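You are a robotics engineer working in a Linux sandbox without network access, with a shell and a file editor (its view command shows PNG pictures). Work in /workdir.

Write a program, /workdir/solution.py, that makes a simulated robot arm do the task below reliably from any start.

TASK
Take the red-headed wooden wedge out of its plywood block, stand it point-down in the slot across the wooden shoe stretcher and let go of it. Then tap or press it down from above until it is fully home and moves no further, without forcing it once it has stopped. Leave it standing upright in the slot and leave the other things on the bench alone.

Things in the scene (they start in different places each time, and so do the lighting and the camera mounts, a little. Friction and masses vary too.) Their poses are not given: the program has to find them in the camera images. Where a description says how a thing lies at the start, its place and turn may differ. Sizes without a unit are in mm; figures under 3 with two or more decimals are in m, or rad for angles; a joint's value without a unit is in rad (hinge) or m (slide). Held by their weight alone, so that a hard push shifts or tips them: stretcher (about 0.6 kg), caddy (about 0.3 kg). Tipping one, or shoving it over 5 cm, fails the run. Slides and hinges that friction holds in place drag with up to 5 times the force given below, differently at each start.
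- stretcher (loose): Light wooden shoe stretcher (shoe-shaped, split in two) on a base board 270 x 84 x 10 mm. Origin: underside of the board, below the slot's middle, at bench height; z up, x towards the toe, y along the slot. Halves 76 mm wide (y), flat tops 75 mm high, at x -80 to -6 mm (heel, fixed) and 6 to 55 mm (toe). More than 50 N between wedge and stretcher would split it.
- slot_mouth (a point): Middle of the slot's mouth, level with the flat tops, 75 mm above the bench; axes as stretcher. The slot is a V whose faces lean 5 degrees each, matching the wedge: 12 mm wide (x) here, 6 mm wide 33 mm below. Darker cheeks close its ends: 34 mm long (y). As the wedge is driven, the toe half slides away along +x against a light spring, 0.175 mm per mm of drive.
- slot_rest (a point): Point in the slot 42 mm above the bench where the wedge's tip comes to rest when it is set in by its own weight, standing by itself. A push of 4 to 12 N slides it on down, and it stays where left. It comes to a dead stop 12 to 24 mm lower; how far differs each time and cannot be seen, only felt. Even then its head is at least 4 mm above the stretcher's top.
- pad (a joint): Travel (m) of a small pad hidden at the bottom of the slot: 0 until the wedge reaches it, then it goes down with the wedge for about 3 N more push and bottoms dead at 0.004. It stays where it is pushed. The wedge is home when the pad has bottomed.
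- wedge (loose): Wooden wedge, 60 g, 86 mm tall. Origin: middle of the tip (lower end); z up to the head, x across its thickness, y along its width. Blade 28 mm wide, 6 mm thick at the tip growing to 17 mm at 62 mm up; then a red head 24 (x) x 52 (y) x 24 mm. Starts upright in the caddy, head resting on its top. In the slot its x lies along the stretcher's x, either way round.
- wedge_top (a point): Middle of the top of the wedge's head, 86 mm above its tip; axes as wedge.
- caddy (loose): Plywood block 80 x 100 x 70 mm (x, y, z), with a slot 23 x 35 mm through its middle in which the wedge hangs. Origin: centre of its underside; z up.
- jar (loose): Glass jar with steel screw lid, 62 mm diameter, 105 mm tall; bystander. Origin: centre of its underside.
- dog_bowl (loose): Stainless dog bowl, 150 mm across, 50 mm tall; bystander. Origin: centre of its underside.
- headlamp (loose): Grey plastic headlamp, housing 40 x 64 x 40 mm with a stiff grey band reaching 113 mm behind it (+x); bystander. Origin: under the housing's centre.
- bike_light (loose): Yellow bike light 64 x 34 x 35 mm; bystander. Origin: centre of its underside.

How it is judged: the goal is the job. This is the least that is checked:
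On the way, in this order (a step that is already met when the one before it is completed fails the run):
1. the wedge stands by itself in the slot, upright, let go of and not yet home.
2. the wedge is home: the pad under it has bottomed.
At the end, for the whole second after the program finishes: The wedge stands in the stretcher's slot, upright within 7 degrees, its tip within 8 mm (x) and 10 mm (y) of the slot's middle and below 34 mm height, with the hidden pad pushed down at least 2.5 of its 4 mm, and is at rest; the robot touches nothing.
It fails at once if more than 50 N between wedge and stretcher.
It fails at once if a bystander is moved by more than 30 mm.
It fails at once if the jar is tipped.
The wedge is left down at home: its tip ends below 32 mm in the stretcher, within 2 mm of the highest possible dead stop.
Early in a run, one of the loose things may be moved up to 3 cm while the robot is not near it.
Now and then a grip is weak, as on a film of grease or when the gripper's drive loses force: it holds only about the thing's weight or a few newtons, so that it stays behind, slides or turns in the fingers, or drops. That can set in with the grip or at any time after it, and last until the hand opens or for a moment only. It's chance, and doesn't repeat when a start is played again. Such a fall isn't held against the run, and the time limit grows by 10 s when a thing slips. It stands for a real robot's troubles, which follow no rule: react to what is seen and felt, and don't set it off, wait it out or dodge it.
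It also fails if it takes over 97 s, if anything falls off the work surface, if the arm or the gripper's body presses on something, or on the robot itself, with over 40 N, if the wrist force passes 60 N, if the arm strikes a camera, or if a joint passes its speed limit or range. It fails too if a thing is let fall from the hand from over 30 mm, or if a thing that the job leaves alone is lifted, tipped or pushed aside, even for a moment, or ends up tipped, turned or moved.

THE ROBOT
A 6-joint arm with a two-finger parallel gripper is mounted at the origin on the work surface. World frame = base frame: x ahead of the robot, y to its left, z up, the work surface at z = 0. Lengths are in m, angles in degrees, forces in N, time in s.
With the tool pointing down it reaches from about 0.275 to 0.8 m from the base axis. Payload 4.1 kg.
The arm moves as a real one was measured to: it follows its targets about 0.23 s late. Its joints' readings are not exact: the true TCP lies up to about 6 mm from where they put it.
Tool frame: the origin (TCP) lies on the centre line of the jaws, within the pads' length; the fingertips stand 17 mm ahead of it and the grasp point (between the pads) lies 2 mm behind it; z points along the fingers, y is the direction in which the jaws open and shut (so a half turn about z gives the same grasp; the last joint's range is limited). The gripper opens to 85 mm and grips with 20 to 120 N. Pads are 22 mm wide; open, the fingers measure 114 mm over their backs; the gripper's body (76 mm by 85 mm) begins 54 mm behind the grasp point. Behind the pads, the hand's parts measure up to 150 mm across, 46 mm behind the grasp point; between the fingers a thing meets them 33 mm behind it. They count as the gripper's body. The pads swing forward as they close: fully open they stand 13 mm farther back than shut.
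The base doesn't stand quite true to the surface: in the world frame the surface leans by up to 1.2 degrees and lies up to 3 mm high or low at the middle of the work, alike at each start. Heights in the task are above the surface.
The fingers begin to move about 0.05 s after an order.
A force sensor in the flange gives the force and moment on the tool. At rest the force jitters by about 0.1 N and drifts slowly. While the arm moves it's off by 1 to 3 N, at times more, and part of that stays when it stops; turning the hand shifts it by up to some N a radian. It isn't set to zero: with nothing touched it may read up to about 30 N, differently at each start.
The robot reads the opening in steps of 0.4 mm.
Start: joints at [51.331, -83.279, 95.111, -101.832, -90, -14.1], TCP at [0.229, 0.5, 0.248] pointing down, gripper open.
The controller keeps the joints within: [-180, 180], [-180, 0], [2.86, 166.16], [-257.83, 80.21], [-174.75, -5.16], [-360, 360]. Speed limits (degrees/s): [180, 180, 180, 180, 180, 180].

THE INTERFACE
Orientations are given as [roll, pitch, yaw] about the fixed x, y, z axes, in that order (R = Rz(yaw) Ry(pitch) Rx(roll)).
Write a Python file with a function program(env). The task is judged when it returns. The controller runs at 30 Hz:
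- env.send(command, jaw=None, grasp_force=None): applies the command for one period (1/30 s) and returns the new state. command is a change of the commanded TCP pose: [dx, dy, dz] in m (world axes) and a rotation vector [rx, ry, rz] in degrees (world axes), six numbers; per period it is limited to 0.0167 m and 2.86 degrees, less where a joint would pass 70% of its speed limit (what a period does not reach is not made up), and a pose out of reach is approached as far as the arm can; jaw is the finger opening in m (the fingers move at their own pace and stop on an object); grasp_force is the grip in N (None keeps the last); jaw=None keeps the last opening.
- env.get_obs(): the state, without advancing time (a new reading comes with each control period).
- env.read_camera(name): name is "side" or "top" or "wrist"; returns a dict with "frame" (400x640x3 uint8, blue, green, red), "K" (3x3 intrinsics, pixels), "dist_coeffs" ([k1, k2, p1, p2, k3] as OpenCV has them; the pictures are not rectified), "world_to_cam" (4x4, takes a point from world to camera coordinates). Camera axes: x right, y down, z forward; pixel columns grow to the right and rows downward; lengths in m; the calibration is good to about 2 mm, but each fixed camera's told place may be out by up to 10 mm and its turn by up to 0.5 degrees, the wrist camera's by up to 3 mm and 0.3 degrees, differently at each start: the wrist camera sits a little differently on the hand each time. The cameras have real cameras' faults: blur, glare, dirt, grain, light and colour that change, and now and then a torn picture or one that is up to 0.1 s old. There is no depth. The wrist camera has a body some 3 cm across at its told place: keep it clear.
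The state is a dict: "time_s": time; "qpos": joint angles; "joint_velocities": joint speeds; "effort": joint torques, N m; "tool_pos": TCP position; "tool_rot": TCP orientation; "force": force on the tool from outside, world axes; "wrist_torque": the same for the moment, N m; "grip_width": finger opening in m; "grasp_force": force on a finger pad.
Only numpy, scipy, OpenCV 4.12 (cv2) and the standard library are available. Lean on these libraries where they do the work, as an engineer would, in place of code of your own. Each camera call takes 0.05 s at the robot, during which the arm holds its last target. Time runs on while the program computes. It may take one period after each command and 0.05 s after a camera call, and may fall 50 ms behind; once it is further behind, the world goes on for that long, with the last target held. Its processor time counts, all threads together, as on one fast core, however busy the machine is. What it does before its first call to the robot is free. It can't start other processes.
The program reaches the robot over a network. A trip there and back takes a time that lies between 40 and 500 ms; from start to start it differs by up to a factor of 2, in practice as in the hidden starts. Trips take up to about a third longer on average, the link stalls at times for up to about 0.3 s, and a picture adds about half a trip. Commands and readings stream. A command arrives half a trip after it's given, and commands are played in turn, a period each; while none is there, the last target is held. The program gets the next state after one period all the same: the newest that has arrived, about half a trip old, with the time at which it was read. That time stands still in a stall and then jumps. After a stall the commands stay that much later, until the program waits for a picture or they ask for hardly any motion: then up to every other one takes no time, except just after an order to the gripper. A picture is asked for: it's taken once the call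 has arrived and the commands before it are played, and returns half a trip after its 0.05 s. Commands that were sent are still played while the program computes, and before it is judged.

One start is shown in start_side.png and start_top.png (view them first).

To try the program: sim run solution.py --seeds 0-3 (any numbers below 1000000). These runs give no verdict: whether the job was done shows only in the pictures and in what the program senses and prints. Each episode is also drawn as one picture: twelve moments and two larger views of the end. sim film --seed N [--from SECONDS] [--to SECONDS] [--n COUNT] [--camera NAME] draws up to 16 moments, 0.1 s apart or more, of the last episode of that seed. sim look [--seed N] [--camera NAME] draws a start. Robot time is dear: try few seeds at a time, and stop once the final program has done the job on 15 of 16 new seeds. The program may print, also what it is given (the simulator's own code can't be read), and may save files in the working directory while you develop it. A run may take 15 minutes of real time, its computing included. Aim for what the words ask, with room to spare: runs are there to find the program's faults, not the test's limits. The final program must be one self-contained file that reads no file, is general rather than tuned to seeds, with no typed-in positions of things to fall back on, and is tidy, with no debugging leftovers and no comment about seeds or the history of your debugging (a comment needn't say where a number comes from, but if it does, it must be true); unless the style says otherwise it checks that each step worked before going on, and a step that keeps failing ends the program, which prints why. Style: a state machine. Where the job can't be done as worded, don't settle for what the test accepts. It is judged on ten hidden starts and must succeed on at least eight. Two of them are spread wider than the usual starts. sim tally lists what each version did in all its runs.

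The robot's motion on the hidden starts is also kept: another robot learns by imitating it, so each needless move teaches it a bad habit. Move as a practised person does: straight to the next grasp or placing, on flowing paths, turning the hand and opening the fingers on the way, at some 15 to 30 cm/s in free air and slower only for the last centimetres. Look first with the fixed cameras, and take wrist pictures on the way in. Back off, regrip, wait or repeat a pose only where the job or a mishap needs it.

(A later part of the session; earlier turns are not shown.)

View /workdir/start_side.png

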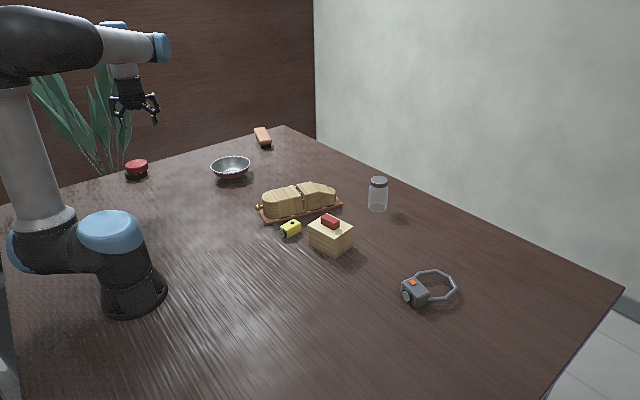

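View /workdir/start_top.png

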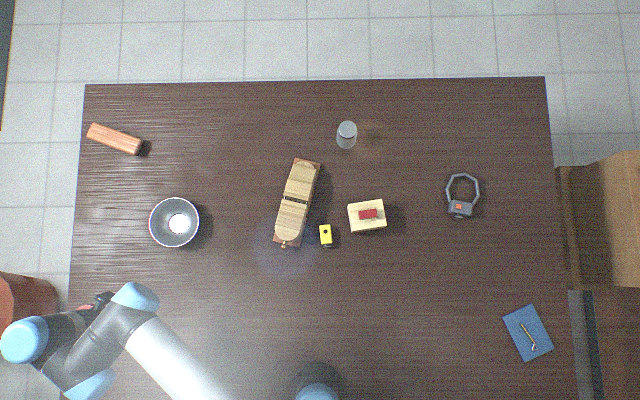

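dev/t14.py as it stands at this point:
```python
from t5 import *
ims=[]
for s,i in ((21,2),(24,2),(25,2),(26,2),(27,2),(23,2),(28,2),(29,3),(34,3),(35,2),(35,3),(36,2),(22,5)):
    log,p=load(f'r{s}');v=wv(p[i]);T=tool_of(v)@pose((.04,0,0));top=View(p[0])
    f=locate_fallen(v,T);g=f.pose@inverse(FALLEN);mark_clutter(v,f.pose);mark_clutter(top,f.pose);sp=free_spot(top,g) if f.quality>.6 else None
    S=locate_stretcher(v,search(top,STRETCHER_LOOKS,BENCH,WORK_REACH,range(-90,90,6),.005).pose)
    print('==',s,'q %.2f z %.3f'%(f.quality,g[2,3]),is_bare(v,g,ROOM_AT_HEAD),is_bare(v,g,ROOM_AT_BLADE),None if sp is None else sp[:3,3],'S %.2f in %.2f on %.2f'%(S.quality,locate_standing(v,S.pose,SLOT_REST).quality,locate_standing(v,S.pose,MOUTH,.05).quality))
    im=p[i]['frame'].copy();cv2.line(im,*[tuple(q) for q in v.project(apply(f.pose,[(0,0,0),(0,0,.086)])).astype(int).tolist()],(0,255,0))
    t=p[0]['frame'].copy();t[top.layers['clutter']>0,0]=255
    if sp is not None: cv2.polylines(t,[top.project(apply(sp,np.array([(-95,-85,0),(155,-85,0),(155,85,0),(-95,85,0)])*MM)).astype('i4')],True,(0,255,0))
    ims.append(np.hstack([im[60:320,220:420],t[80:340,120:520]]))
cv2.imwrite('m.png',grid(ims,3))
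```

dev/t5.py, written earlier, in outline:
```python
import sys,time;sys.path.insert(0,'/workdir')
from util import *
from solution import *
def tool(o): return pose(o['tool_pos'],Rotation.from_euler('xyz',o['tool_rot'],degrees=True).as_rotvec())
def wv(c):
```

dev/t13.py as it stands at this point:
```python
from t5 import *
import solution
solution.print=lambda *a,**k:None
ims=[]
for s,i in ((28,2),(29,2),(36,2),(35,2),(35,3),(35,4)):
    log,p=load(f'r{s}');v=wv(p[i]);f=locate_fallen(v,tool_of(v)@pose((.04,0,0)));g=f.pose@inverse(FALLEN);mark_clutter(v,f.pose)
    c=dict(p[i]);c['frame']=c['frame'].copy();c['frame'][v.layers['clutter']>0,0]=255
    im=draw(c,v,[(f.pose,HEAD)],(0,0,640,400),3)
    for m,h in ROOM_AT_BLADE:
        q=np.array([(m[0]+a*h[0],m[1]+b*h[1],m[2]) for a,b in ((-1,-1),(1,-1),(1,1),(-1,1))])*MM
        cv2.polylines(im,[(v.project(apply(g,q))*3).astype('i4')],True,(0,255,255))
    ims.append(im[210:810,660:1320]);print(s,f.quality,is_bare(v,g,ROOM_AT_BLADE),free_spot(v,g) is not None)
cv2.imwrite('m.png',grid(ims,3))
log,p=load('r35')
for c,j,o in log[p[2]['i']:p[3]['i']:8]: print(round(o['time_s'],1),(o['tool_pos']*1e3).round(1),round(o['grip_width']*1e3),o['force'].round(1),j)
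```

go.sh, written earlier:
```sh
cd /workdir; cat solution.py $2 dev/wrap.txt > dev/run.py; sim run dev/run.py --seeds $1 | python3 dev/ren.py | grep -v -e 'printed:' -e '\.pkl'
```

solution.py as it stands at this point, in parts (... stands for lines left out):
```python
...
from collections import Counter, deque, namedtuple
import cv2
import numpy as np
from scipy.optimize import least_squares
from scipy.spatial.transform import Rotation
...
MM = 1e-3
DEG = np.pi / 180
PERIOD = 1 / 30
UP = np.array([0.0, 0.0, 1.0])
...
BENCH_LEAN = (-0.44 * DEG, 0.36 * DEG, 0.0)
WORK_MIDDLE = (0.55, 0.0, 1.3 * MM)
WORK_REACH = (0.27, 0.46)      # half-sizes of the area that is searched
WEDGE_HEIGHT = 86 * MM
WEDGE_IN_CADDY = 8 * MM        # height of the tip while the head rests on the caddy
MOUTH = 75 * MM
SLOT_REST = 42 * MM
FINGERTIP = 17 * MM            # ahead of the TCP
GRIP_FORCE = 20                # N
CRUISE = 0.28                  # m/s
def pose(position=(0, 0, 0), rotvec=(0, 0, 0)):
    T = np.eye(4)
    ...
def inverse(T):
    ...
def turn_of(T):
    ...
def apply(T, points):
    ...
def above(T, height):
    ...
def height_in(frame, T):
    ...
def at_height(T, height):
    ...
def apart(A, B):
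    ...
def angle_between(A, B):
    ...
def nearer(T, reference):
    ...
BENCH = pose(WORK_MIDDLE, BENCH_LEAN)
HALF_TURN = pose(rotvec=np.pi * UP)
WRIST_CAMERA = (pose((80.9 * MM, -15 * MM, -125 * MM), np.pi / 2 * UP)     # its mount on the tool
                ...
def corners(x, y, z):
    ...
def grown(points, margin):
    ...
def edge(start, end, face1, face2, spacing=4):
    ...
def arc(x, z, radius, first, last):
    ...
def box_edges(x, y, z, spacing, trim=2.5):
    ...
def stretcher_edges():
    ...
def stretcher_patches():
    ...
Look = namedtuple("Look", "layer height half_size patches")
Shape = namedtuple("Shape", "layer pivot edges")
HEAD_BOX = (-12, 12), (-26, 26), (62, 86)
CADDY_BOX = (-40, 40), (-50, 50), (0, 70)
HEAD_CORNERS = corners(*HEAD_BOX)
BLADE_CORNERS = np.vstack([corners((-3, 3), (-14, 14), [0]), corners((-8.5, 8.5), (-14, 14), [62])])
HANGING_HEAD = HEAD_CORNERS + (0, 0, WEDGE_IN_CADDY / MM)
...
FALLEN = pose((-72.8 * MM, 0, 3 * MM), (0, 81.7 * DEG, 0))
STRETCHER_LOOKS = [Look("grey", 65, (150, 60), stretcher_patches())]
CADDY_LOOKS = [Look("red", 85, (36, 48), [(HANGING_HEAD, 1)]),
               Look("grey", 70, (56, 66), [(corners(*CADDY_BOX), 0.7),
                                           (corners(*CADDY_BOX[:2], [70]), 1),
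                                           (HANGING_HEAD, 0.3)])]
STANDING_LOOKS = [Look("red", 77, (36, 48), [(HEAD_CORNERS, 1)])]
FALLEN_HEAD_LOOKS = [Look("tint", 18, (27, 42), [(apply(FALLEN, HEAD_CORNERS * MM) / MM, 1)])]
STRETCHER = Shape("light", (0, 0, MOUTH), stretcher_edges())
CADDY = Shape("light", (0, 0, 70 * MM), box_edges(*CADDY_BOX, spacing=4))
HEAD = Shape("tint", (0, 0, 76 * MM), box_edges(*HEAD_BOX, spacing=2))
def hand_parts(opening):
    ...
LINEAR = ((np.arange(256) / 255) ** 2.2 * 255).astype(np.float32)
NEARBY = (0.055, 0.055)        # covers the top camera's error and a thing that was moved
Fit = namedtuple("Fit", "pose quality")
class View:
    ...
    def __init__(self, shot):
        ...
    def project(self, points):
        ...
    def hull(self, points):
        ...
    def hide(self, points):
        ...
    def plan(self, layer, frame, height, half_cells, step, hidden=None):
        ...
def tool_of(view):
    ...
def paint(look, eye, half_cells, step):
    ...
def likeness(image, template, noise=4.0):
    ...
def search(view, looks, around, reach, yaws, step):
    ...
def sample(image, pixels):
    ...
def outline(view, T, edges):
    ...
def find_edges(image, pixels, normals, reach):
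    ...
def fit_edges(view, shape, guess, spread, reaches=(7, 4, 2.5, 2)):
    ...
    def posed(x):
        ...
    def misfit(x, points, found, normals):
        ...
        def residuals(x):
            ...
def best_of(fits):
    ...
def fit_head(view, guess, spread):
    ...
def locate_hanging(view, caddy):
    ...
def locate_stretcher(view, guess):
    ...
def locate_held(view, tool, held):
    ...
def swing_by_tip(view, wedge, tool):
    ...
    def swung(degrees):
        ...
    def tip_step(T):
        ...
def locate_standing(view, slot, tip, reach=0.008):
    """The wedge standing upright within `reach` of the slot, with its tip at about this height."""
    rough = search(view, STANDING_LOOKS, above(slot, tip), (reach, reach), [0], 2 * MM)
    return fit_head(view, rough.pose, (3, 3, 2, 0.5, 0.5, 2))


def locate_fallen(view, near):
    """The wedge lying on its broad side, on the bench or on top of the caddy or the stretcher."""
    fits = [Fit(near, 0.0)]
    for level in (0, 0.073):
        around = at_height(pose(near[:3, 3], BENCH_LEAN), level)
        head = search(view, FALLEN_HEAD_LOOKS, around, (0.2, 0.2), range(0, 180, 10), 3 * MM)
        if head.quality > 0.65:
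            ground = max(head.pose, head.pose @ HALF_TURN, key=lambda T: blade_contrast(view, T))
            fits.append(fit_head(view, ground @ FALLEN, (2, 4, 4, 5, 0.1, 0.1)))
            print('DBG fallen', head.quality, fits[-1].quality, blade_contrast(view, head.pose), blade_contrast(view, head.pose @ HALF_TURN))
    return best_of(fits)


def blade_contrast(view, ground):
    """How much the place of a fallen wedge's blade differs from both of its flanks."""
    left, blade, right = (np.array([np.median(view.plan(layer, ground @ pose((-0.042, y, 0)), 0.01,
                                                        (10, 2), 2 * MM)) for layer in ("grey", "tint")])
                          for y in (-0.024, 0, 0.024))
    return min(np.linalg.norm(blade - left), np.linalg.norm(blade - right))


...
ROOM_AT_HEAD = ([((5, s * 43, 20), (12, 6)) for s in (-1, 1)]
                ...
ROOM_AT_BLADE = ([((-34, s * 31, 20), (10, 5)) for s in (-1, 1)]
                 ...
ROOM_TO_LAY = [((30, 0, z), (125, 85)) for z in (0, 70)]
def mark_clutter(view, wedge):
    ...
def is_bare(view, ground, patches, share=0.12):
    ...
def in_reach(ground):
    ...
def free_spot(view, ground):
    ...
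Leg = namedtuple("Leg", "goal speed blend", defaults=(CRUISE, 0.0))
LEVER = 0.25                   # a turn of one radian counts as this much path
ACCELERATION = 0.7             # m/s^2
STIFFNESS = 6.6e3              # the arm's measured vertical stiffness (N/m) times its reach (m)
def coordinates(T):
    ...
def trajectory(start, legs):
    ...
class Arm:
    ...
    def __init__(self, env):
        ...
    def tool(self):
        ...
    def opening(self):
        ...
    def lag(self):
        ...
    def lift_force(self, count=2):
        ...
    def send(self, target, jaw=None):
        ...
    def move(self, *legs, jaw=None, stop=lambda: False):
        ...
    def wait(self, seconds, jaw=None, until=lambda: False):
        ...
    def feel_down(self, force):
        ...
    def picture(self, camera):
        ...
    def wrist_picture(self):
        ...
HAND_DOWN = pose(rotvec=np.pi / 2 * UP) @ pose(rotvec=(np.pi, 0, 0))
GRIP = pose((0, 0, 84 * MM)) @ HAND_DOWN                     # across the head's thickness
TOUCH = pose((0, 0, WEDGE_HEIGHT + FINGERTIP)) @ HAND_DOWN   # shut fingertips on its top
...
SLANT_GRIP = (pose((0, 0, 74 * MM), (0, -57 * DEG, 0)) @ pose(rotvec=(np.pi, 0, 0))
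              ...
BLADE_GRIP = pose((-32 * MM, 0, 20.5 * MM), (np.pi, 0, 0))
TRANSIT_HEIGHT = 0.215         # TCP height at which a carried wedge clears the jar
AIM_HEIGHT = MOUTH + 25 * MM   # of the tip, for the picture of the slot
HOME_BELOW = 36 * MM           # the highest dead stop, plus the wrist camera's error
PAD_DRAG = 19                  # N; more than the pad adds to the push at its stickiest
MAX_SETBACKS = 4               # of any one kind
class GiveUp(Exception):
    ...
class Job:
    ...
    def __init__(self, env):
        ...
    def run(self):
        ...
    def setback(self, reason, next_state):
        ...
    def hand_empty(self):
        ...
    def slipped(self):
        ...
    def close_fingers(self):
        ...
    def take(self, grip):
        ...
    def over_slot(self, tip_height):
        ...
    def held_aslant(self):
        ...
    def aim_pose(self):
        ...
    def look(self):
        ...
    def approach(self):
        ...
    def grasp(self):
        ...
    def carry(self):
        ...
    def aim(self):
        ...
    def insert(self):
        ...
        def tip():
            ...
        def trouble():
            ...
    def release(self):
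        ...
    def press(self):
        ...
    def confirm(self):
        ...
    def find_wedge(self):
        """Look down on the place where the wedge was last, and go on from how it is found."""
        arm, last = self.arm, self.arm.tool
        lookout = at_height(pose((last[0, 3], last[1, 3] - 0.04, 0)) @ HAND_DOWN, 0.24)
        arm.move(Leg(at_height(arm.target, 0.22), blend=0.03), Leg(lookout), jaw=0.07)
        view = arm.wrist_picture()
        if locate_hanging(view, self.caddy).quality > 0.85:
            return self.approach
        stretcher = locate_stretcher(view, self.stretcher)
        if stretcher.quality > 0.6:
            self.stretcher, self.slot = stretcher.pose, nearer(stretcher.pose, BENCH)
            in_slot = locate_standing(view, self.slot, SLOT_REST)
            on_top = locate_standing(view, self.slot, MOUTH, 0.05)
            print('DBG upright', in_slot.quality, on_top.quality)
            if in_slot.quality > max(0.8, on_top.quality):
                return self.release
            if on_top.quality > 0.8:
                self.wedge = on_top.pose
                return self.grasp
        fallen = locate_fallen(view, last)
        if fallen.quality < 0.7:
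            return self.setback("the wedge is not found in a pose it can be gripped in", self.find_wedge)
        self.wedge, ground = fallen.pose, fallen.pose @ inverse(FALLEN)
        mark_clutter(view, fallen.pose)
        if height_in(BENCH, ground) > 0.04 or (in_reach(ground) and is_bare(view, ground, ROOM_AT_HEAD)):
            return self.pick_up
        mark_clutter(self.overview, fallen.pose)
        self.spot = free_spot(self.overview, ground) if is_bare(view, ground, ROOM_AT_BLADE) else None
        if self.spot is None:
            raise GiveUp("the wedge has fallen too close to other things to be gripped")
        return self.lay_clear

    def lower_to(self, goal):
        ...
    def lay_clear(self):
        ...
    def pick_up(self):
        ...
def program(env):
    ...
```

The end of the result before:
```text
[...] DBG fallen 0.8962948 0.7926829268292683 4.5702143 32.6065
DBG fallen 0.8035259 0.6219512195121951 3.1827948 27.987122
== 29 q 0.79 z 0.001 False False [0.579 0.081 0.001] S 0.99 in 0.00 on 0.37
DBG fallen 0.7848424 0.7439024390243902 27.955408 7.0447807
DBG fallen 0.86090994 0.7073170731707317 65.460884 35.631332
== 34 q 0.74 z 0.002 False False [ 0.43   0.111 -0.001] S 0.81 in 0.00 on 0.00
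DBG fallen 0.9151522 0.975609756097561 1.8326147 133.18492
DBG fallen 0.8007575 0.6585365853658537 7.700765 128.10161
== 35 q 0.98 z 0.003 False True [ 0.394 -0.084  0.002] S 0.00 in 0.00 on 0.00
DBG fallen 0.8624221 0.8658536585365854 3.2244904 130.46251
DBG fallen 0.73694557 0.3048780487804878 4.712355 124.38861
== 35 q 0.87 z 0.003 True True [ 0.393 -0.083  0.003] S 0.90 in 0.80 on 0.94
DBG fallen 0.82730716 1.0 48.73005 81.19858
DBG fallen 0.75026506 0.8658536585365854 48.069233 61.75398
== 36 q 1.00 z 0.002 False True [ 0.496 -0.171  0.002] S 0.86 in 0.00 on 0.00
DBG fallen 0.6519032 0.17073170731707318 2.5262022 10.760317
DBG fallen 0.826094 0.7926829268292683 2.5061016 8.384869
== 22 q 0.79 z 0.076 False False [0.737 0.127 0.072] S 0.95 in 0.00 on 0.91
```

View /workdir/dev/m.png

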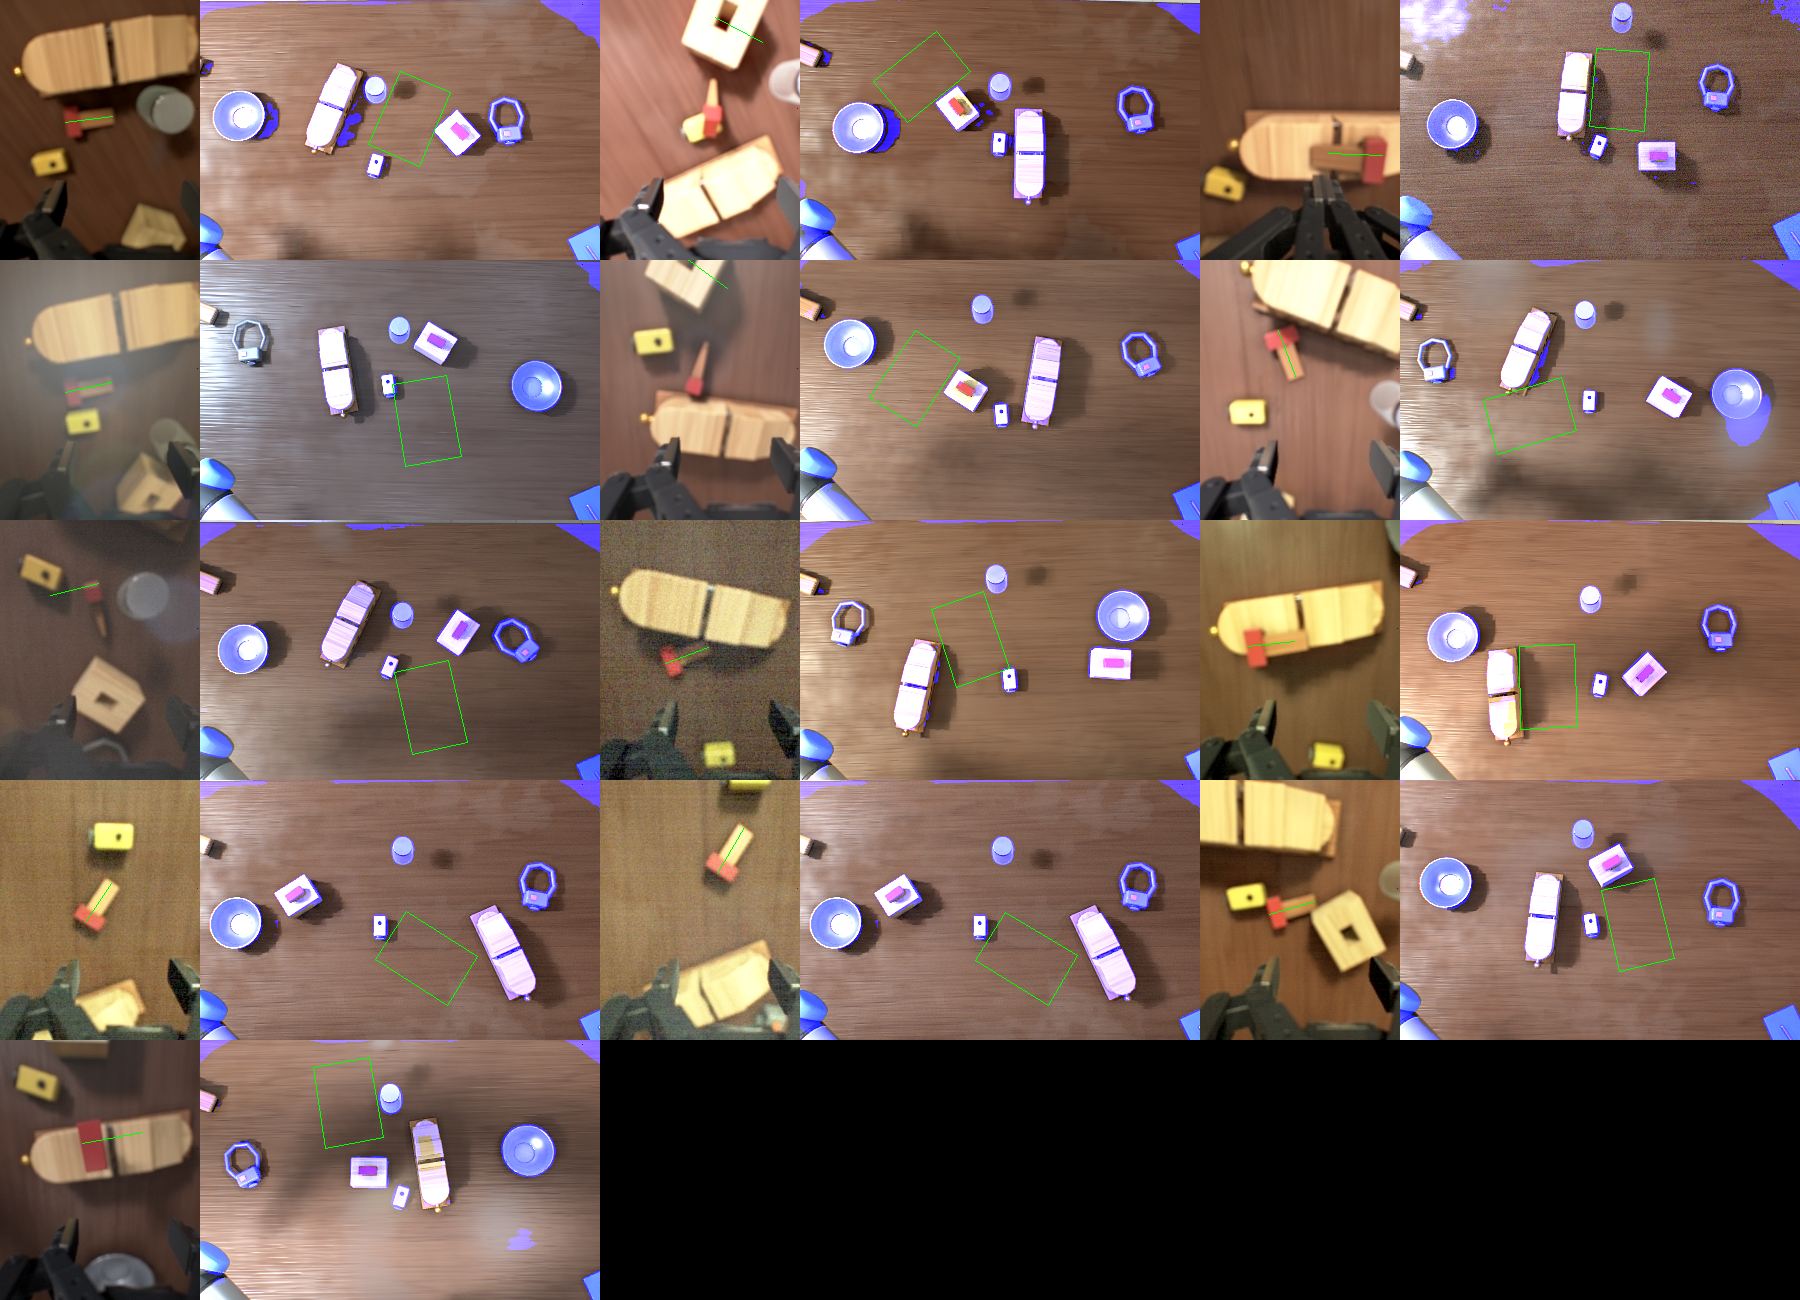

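```bash
cd /workdir; python3 - <<'E'
s=open('solution.py').read()
def rep(a,b,n=1):
    global s
    assert a in s,a
    s=s.replace(a,b,n)
def between(a,b,new):
    global s
    i=s.index(a);j=s.index(b,i) if b else len(s)
    s=s[:i]+new+s[j:]
between('    fits = [Fit(near, 0.0)]','def blade_contrast','''    head = best_of(search(view, FALLEN_HEAD_LOOKS, at_height(pose(near[:3, 3], BENCH_LEAN), level),
                          (0.2, 0.2), range(0, 180, 10), 3 * MM) for level in (0, 0.073))
    ground = max(head.pose, head.pose @ HALF_TURN, key=lambda T: blade_contrast(view, T))
    print('DBG fallen', head.quality, blade_contrast(view, ground), ground[:3, 3])
    if head.quality < 0.7 or blade_contrast(view, ground) < 12:
        return Fit(ground, 0.0)
    return fit_head(view, ground @ FALLEN, (2, 4, 4, 5, 0.1, 0.1))


''')
rep("fallen.quality < 0.7","fallen.quality < 0.6")
rep('''    return fit_head(view, rough.pose, (3, 3, 2, 0.5, 0.5, 2))''','''    print('DBG standrough %.2f' % rough.quality)
    return fit_head(view, rough.pose, (3, 3, 2, 0.5, 0.5, 2))''')
open('solution.py','w').write(s)
E
cd dev; python3 t14.py | tr '\n' ' ' | sed 's/DBG fallen/\n/g;s/DBG standrough//g'; echo; cat > t15.py <<'E'
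from t5 import *
for s in list(range(2,13))+[30,31,32,33,34]:
    log,p=load(f'r{s}');T=tool_of(View(p[-2]));S=at_height(T@inverse(GRIP),0)
    print('--',s,locate_standing(wv(p[-2]),S,.042).quality,locate_standing(wv(p[-1]),S,.026).quality)
E
python3 t15.py | tr '\n' ' '| sed 's/DBG standrough//g; s/-- /\n/g'
```

```text

 0.8904297 66.76013 [0.503 0.062 0.001]  0.08  0.48 == 21 q 0.95 z 0.001 False False [ 0.6   -0.091  0.002] S 0.99 in 0.00 on 0.00 
 0.75135165 0.38985014 [0.583 0.119 0.   ]  0.24  0.41 == 24 q 0.00 z 0.072 False False None S 0.43 in 0.00 on 0.00 
 0.8611005 16.1358 [0.668 0.015 0.073]  0.17  0.57 == 25 q 0.66 z 0.074 False False [0.579 0.172 0.075] S 0.72 in 0.00 on 0.47 
 0.75452524 38.77837 [0.506 0.056 0.001]  0.21  0.25 == 26 q 0.98 z 0.001 False False [ 0.434 -0.107  0.002] S 1.00 in 0.00 on 0.00 
 0.7962753 0.9494155 [0.488 0.093 0.001]  0.33  0.33 == 27 q 0.00 z 0.073 False False None S 0.92 in 0.00 on 0.00 
 0.90515405 69.495636 [0.534 0.12  0.   ]  0.17  0.36 == 23 q 0.96 z 0.000 False True [ 0.424  0.14  -0.001] S 0.82 in 0.00 on 0.00 
 0.66141516 15.381914 [ 0.556 -0.016  0.001]  0.00  0.07 == 28 q 0.00 z 0.073 False False None S 0.57 in 0.00 on 0.00 
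 0.8962948 32.6065 [0.342 0.163 0.001]  0.03  0.56 == 29 q 0.79 z 0.001 False False [0.579 0.081 0.001] S 0.99 in 0.00 on 0.37 
 0.86090994 65.460884 [0.295 0.215 0.074]  0.25  0.63 == 34 q 0.71 z 0.074 False False [0.301 0.066 0.076] S 0.81 in 0.00 on 0.00 
 0.9151522 133.18492 [ 0.434 -0.113  0.003]  0.00  0.04 == 35 q 0.98 z 0.003 False True [ 0.394 -0.084  0.002] S 0.00 in 0.00 on 0.00 
 0.8624221 130.46251 [ 0.433 -0.112  0.003]  0.19  0.19 == 35 q 0.87 z 0.003 True True [ 0.393 -0.083  0.003] S 0.90 in 0.80 on 0.94 
 0.82730716 81.19858 [ 0.522 -0.06   0.002]  0.10  0.39 == 36 q 1.00 z 0.002 False True [ 0.496 -0.171  0.002] S 0.86 in 0.00 on 0.00 
 0.826094 8.384869 [ 0.525 -0.115  0.075]  0.09  0.94 == 22 q 0.00 z 0.147 False False None S 0.95 in 0.00 on 0.91 
 0.88  0.83 
2 1.0 1.0  0.88  0.84 
3 0.975609756097561 1.0  0.88  0.82 
4 0.9146341463414634 1.0  0.86  0.88 
5 0.9878048780487805 1.0  0.83  0.85 
6 0.9634146341463414 1.0  0.83  0.81 
7 1.0 1.0  0.91  0.85 
8 1.0 0.9841269841269841  0.85  0.86 
9 0.9634146341463414 1.0  0.85  0.82 
10 1.0 0.9516129032258065  0.85  0.85 
11 0.8536585365853658 0.9696969696969697  0.88  0.88 
12 1.0 0.96875  0.84  0.89 
30 0.975609756097561 0.9722222222222222  0.87  0.89 
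31 1.0 0.9859154929577465  0.92  0.92 
32 1.0 0.9859154929577465  0.89  0.90 
33 0.975609756097561 0.9710144927536232  0.85  0.86 
34 0.9390243902439024 0.9710144927536232
```

```bash
cd /workdir; python3 - <<'E'
s=open('solution.py').read()
s=s.replace('''    print('DBG standrough %.2f' % rough.quality)
''','''    if rough.quality < 0.65:
        return Fit(rough.pose, 0.0)
''')
open('solution.py','w').write(s)
E
bash dev/go.sh 35-38 dev/drop.txt | grep -v -e block -e look
```

```text
seed 35: ran (71.78 s, 1.19 s of it while the program computed)
  peaks (forces smoothed over 0.04 s; joint_speed as a share of its limit): {'wrist_N': 19.03, 'joint_speed': 0.44}
    DBG wedge [0.5669045  0.26446421 0.0074086 ] 0.8414634146341463
    drop at 64
    At 8.2 s the wedge slipped out of the fingers.
    DBG upright 0.0 0.0
    DBG fallen 0.9102975 124.64618 [ 0.40775598 -0.18186072  0.00359041]
    DBG pick [-6.80860746e-06 -1.95735826e-03 -3.36618683e-03] 0.5975609756097561
    At 30.7 s the fallen wedge is not seen from close by.
    DBG upright 0.0 0.0
    DBG fallen 0.8937964 127.9141 [ 0.37442019 -0.15019652  0.0035567 ]
    DBG pick [-0.00036568  0.00108761 -0.0029069 ] 0.6219512195121951
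    DBG held [-6.30574476e-02  3.00130748e-06  5.00036255e-02] 0.7727272727272727 str [ 0.38310033 -0.35214097  0.00442767] 0.48672566371681414
    At 66.3 s the wedge and the slot are not seen clearly.
    DBG held [-6.32664538e-02  9.49781687e-06  5.00343892e-02] 0.7727272727272727 str [ 0.37916093 -0.35369574  0.002872  ] 0.4782608695652174
    At 67.3 s the wedge and the slot are not seen clearly.
    DBG held [-6.30700295e-02  4.86216261e-06  4.99882637e-02] 0.8636363636363636 str [ 0.37916487 -0.35365551  0.00286723] 0.4782608695652174
    At 68.3 s the wedge and the slot are not seen clearly.
    DBG held [-6.31316545e-02  5.95682583e-06  5.00225064e-02] 0.8636363636363636 str [ 0.37934674 -0.35368037  0.00287304] 0.4782608695652174
    At 69.2 s the wedge and the slot are not seen clearly.
    DBG held [-6.32456342e-02  1.02122555e-05  4.99988809e-02] 0.75 str [ 0.34470341 -0.36821927  0.00460001] 0.5864661654135338
    Giving up: the wedge and the slot are not seen clearly.
seed 36: ran (41.45 s, 0.47 s of it while the program computed)
  peaks (forces smoothed over 0.04 s; joint_speed as a share of its limit): {'wrist_N': 28.73, 'joint_speed': 0.45}
    DBG wedge [ 0.64314408 -0.08710341  0.00954932] 1.0
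    drop at 55
    At 8.8 s the wedge slipped out of the fingers.
    DBG upright 0.0 0.0
    DBG fallen 0.87634754 30.19605 [0.41888681 0.1118972  0.07426809]
    DBG pick [-0.00160258 -0.00353786  0.00038415] 0.926829268292683
    DBG held [-6.16540245e-02 -1.37847109e-05  4.94633398e-02] 0.7954545454545454 str [ 4.83712028e-01  9.03880218e-02 -3.18128229e-05] 1.0
    At 25.1 s the wedge caught on the slot's mouth.
    DBG tip 0.61 4.5
    DBG held [-5.86718333e-02 -1.53547352e-05  5.48300094e-02] 0.7045454545454546 str [ 4.83480833e-01  9.04748807e-02 -1.02935266e-04] 1.0
    DBG stand [0.00413344 0.0002154  0.04196956] 0.8536585365853658
    DBG press 0.03136749094523131 23.028518545119507 22.926702324565 r 0.49637705329149634
    The wedge stopped dead under 23 N, its tip 31 mm above the bench.
    DBG end [0.00128235 0.00127634 0.03158952] 0.9565217391304348
    It stands in the slot: done.
seed 37: ran (10.6 s, 0.3 s of it while the program computed)
  peaks (forces smoothed over 0.04 s; joint_speed as a share of its limit): {'wrist_N': 12.6, 'joint_speed': 0.24}
    DBG wedge [0.51491277 0.21872104 0.00805561] 0.9024390243902439
    drop at 39
    At 7.0 s the wedge slipped out of the fingers.
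    DBG fallen 0.8876584 96.847115 [0.46152086 0.03134044 0.00161526]
    Giving up: the wedge has fallen too close to other things to be gripped.
seed 38: ran (55.02 s, 0.32 s of it while the program computed)
  peaks (forces smoothed over 0.04 s; joint_speed as a share of its limit): {'wrist_N': 25.58, 'joint_speed': 0.54}
    DBG wedge [ 0.58693386 -0.13084579  0.01035523] 1.0
    drop at 51
    At 8.4 s the wedge slipped out of the fingers.
    DBG upright 0.0 0.0
    DBG fallen 0.92169756 73.70947 [ 6.45744129e-01  1.06272932e-01 -1.17742160e-04]
    DBG pick [-0.00222677 -0.00181747 -0.00475475] 0.7926829268292683
    DBG held [-6.41333793e-02  1.45869545e-05  5.02776878e-02] 0.9090909090909091 str [ 5.54238630e-01  2.69358991e-01 -1.65026163e-04] 1.0
    DBG stand [ 0.00174214 -0.00197661  0.04174772] 1.0
    DBG press 0.028019405370180855 22.186205178662878 22.0 r 0.6180208667008464
    The wedge stopped dead under 22 N, its tip 28 mm above the bench.
    DBG end [ 0.00298556 -0.00330783  0.0285717 ] 0.9523809523809523
    It stands in the slot: done.
seed 35 drawn, picture: /workdir/pics/film_64_35.png
seed 36 drawn, picture: /workdir/pics/film_64_36.png
seed 37 drawn, picture: /workdir/pics/film_64_37.png
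seed 38 drawn, picture: /workdir/pics/film_64_38.png
4 run
```

View /workdir/pics/film_64_38.png

```bash
cd /workdir/dev; cat > t13.py <<'E'
from t5 import *
ims=[]
for s,i in ((35,3),(35,6),(36,4),(38,4),(37,2),(35,2)):
    log,p=load(f'r{s}');ims.append(draw(p[i],wv(p[i]),[],(0,0,640,400),1))
cv2.imwrite('m.png',grid(ims,3))
E
python3 t13.py
```

View /workdir/dev/m.png

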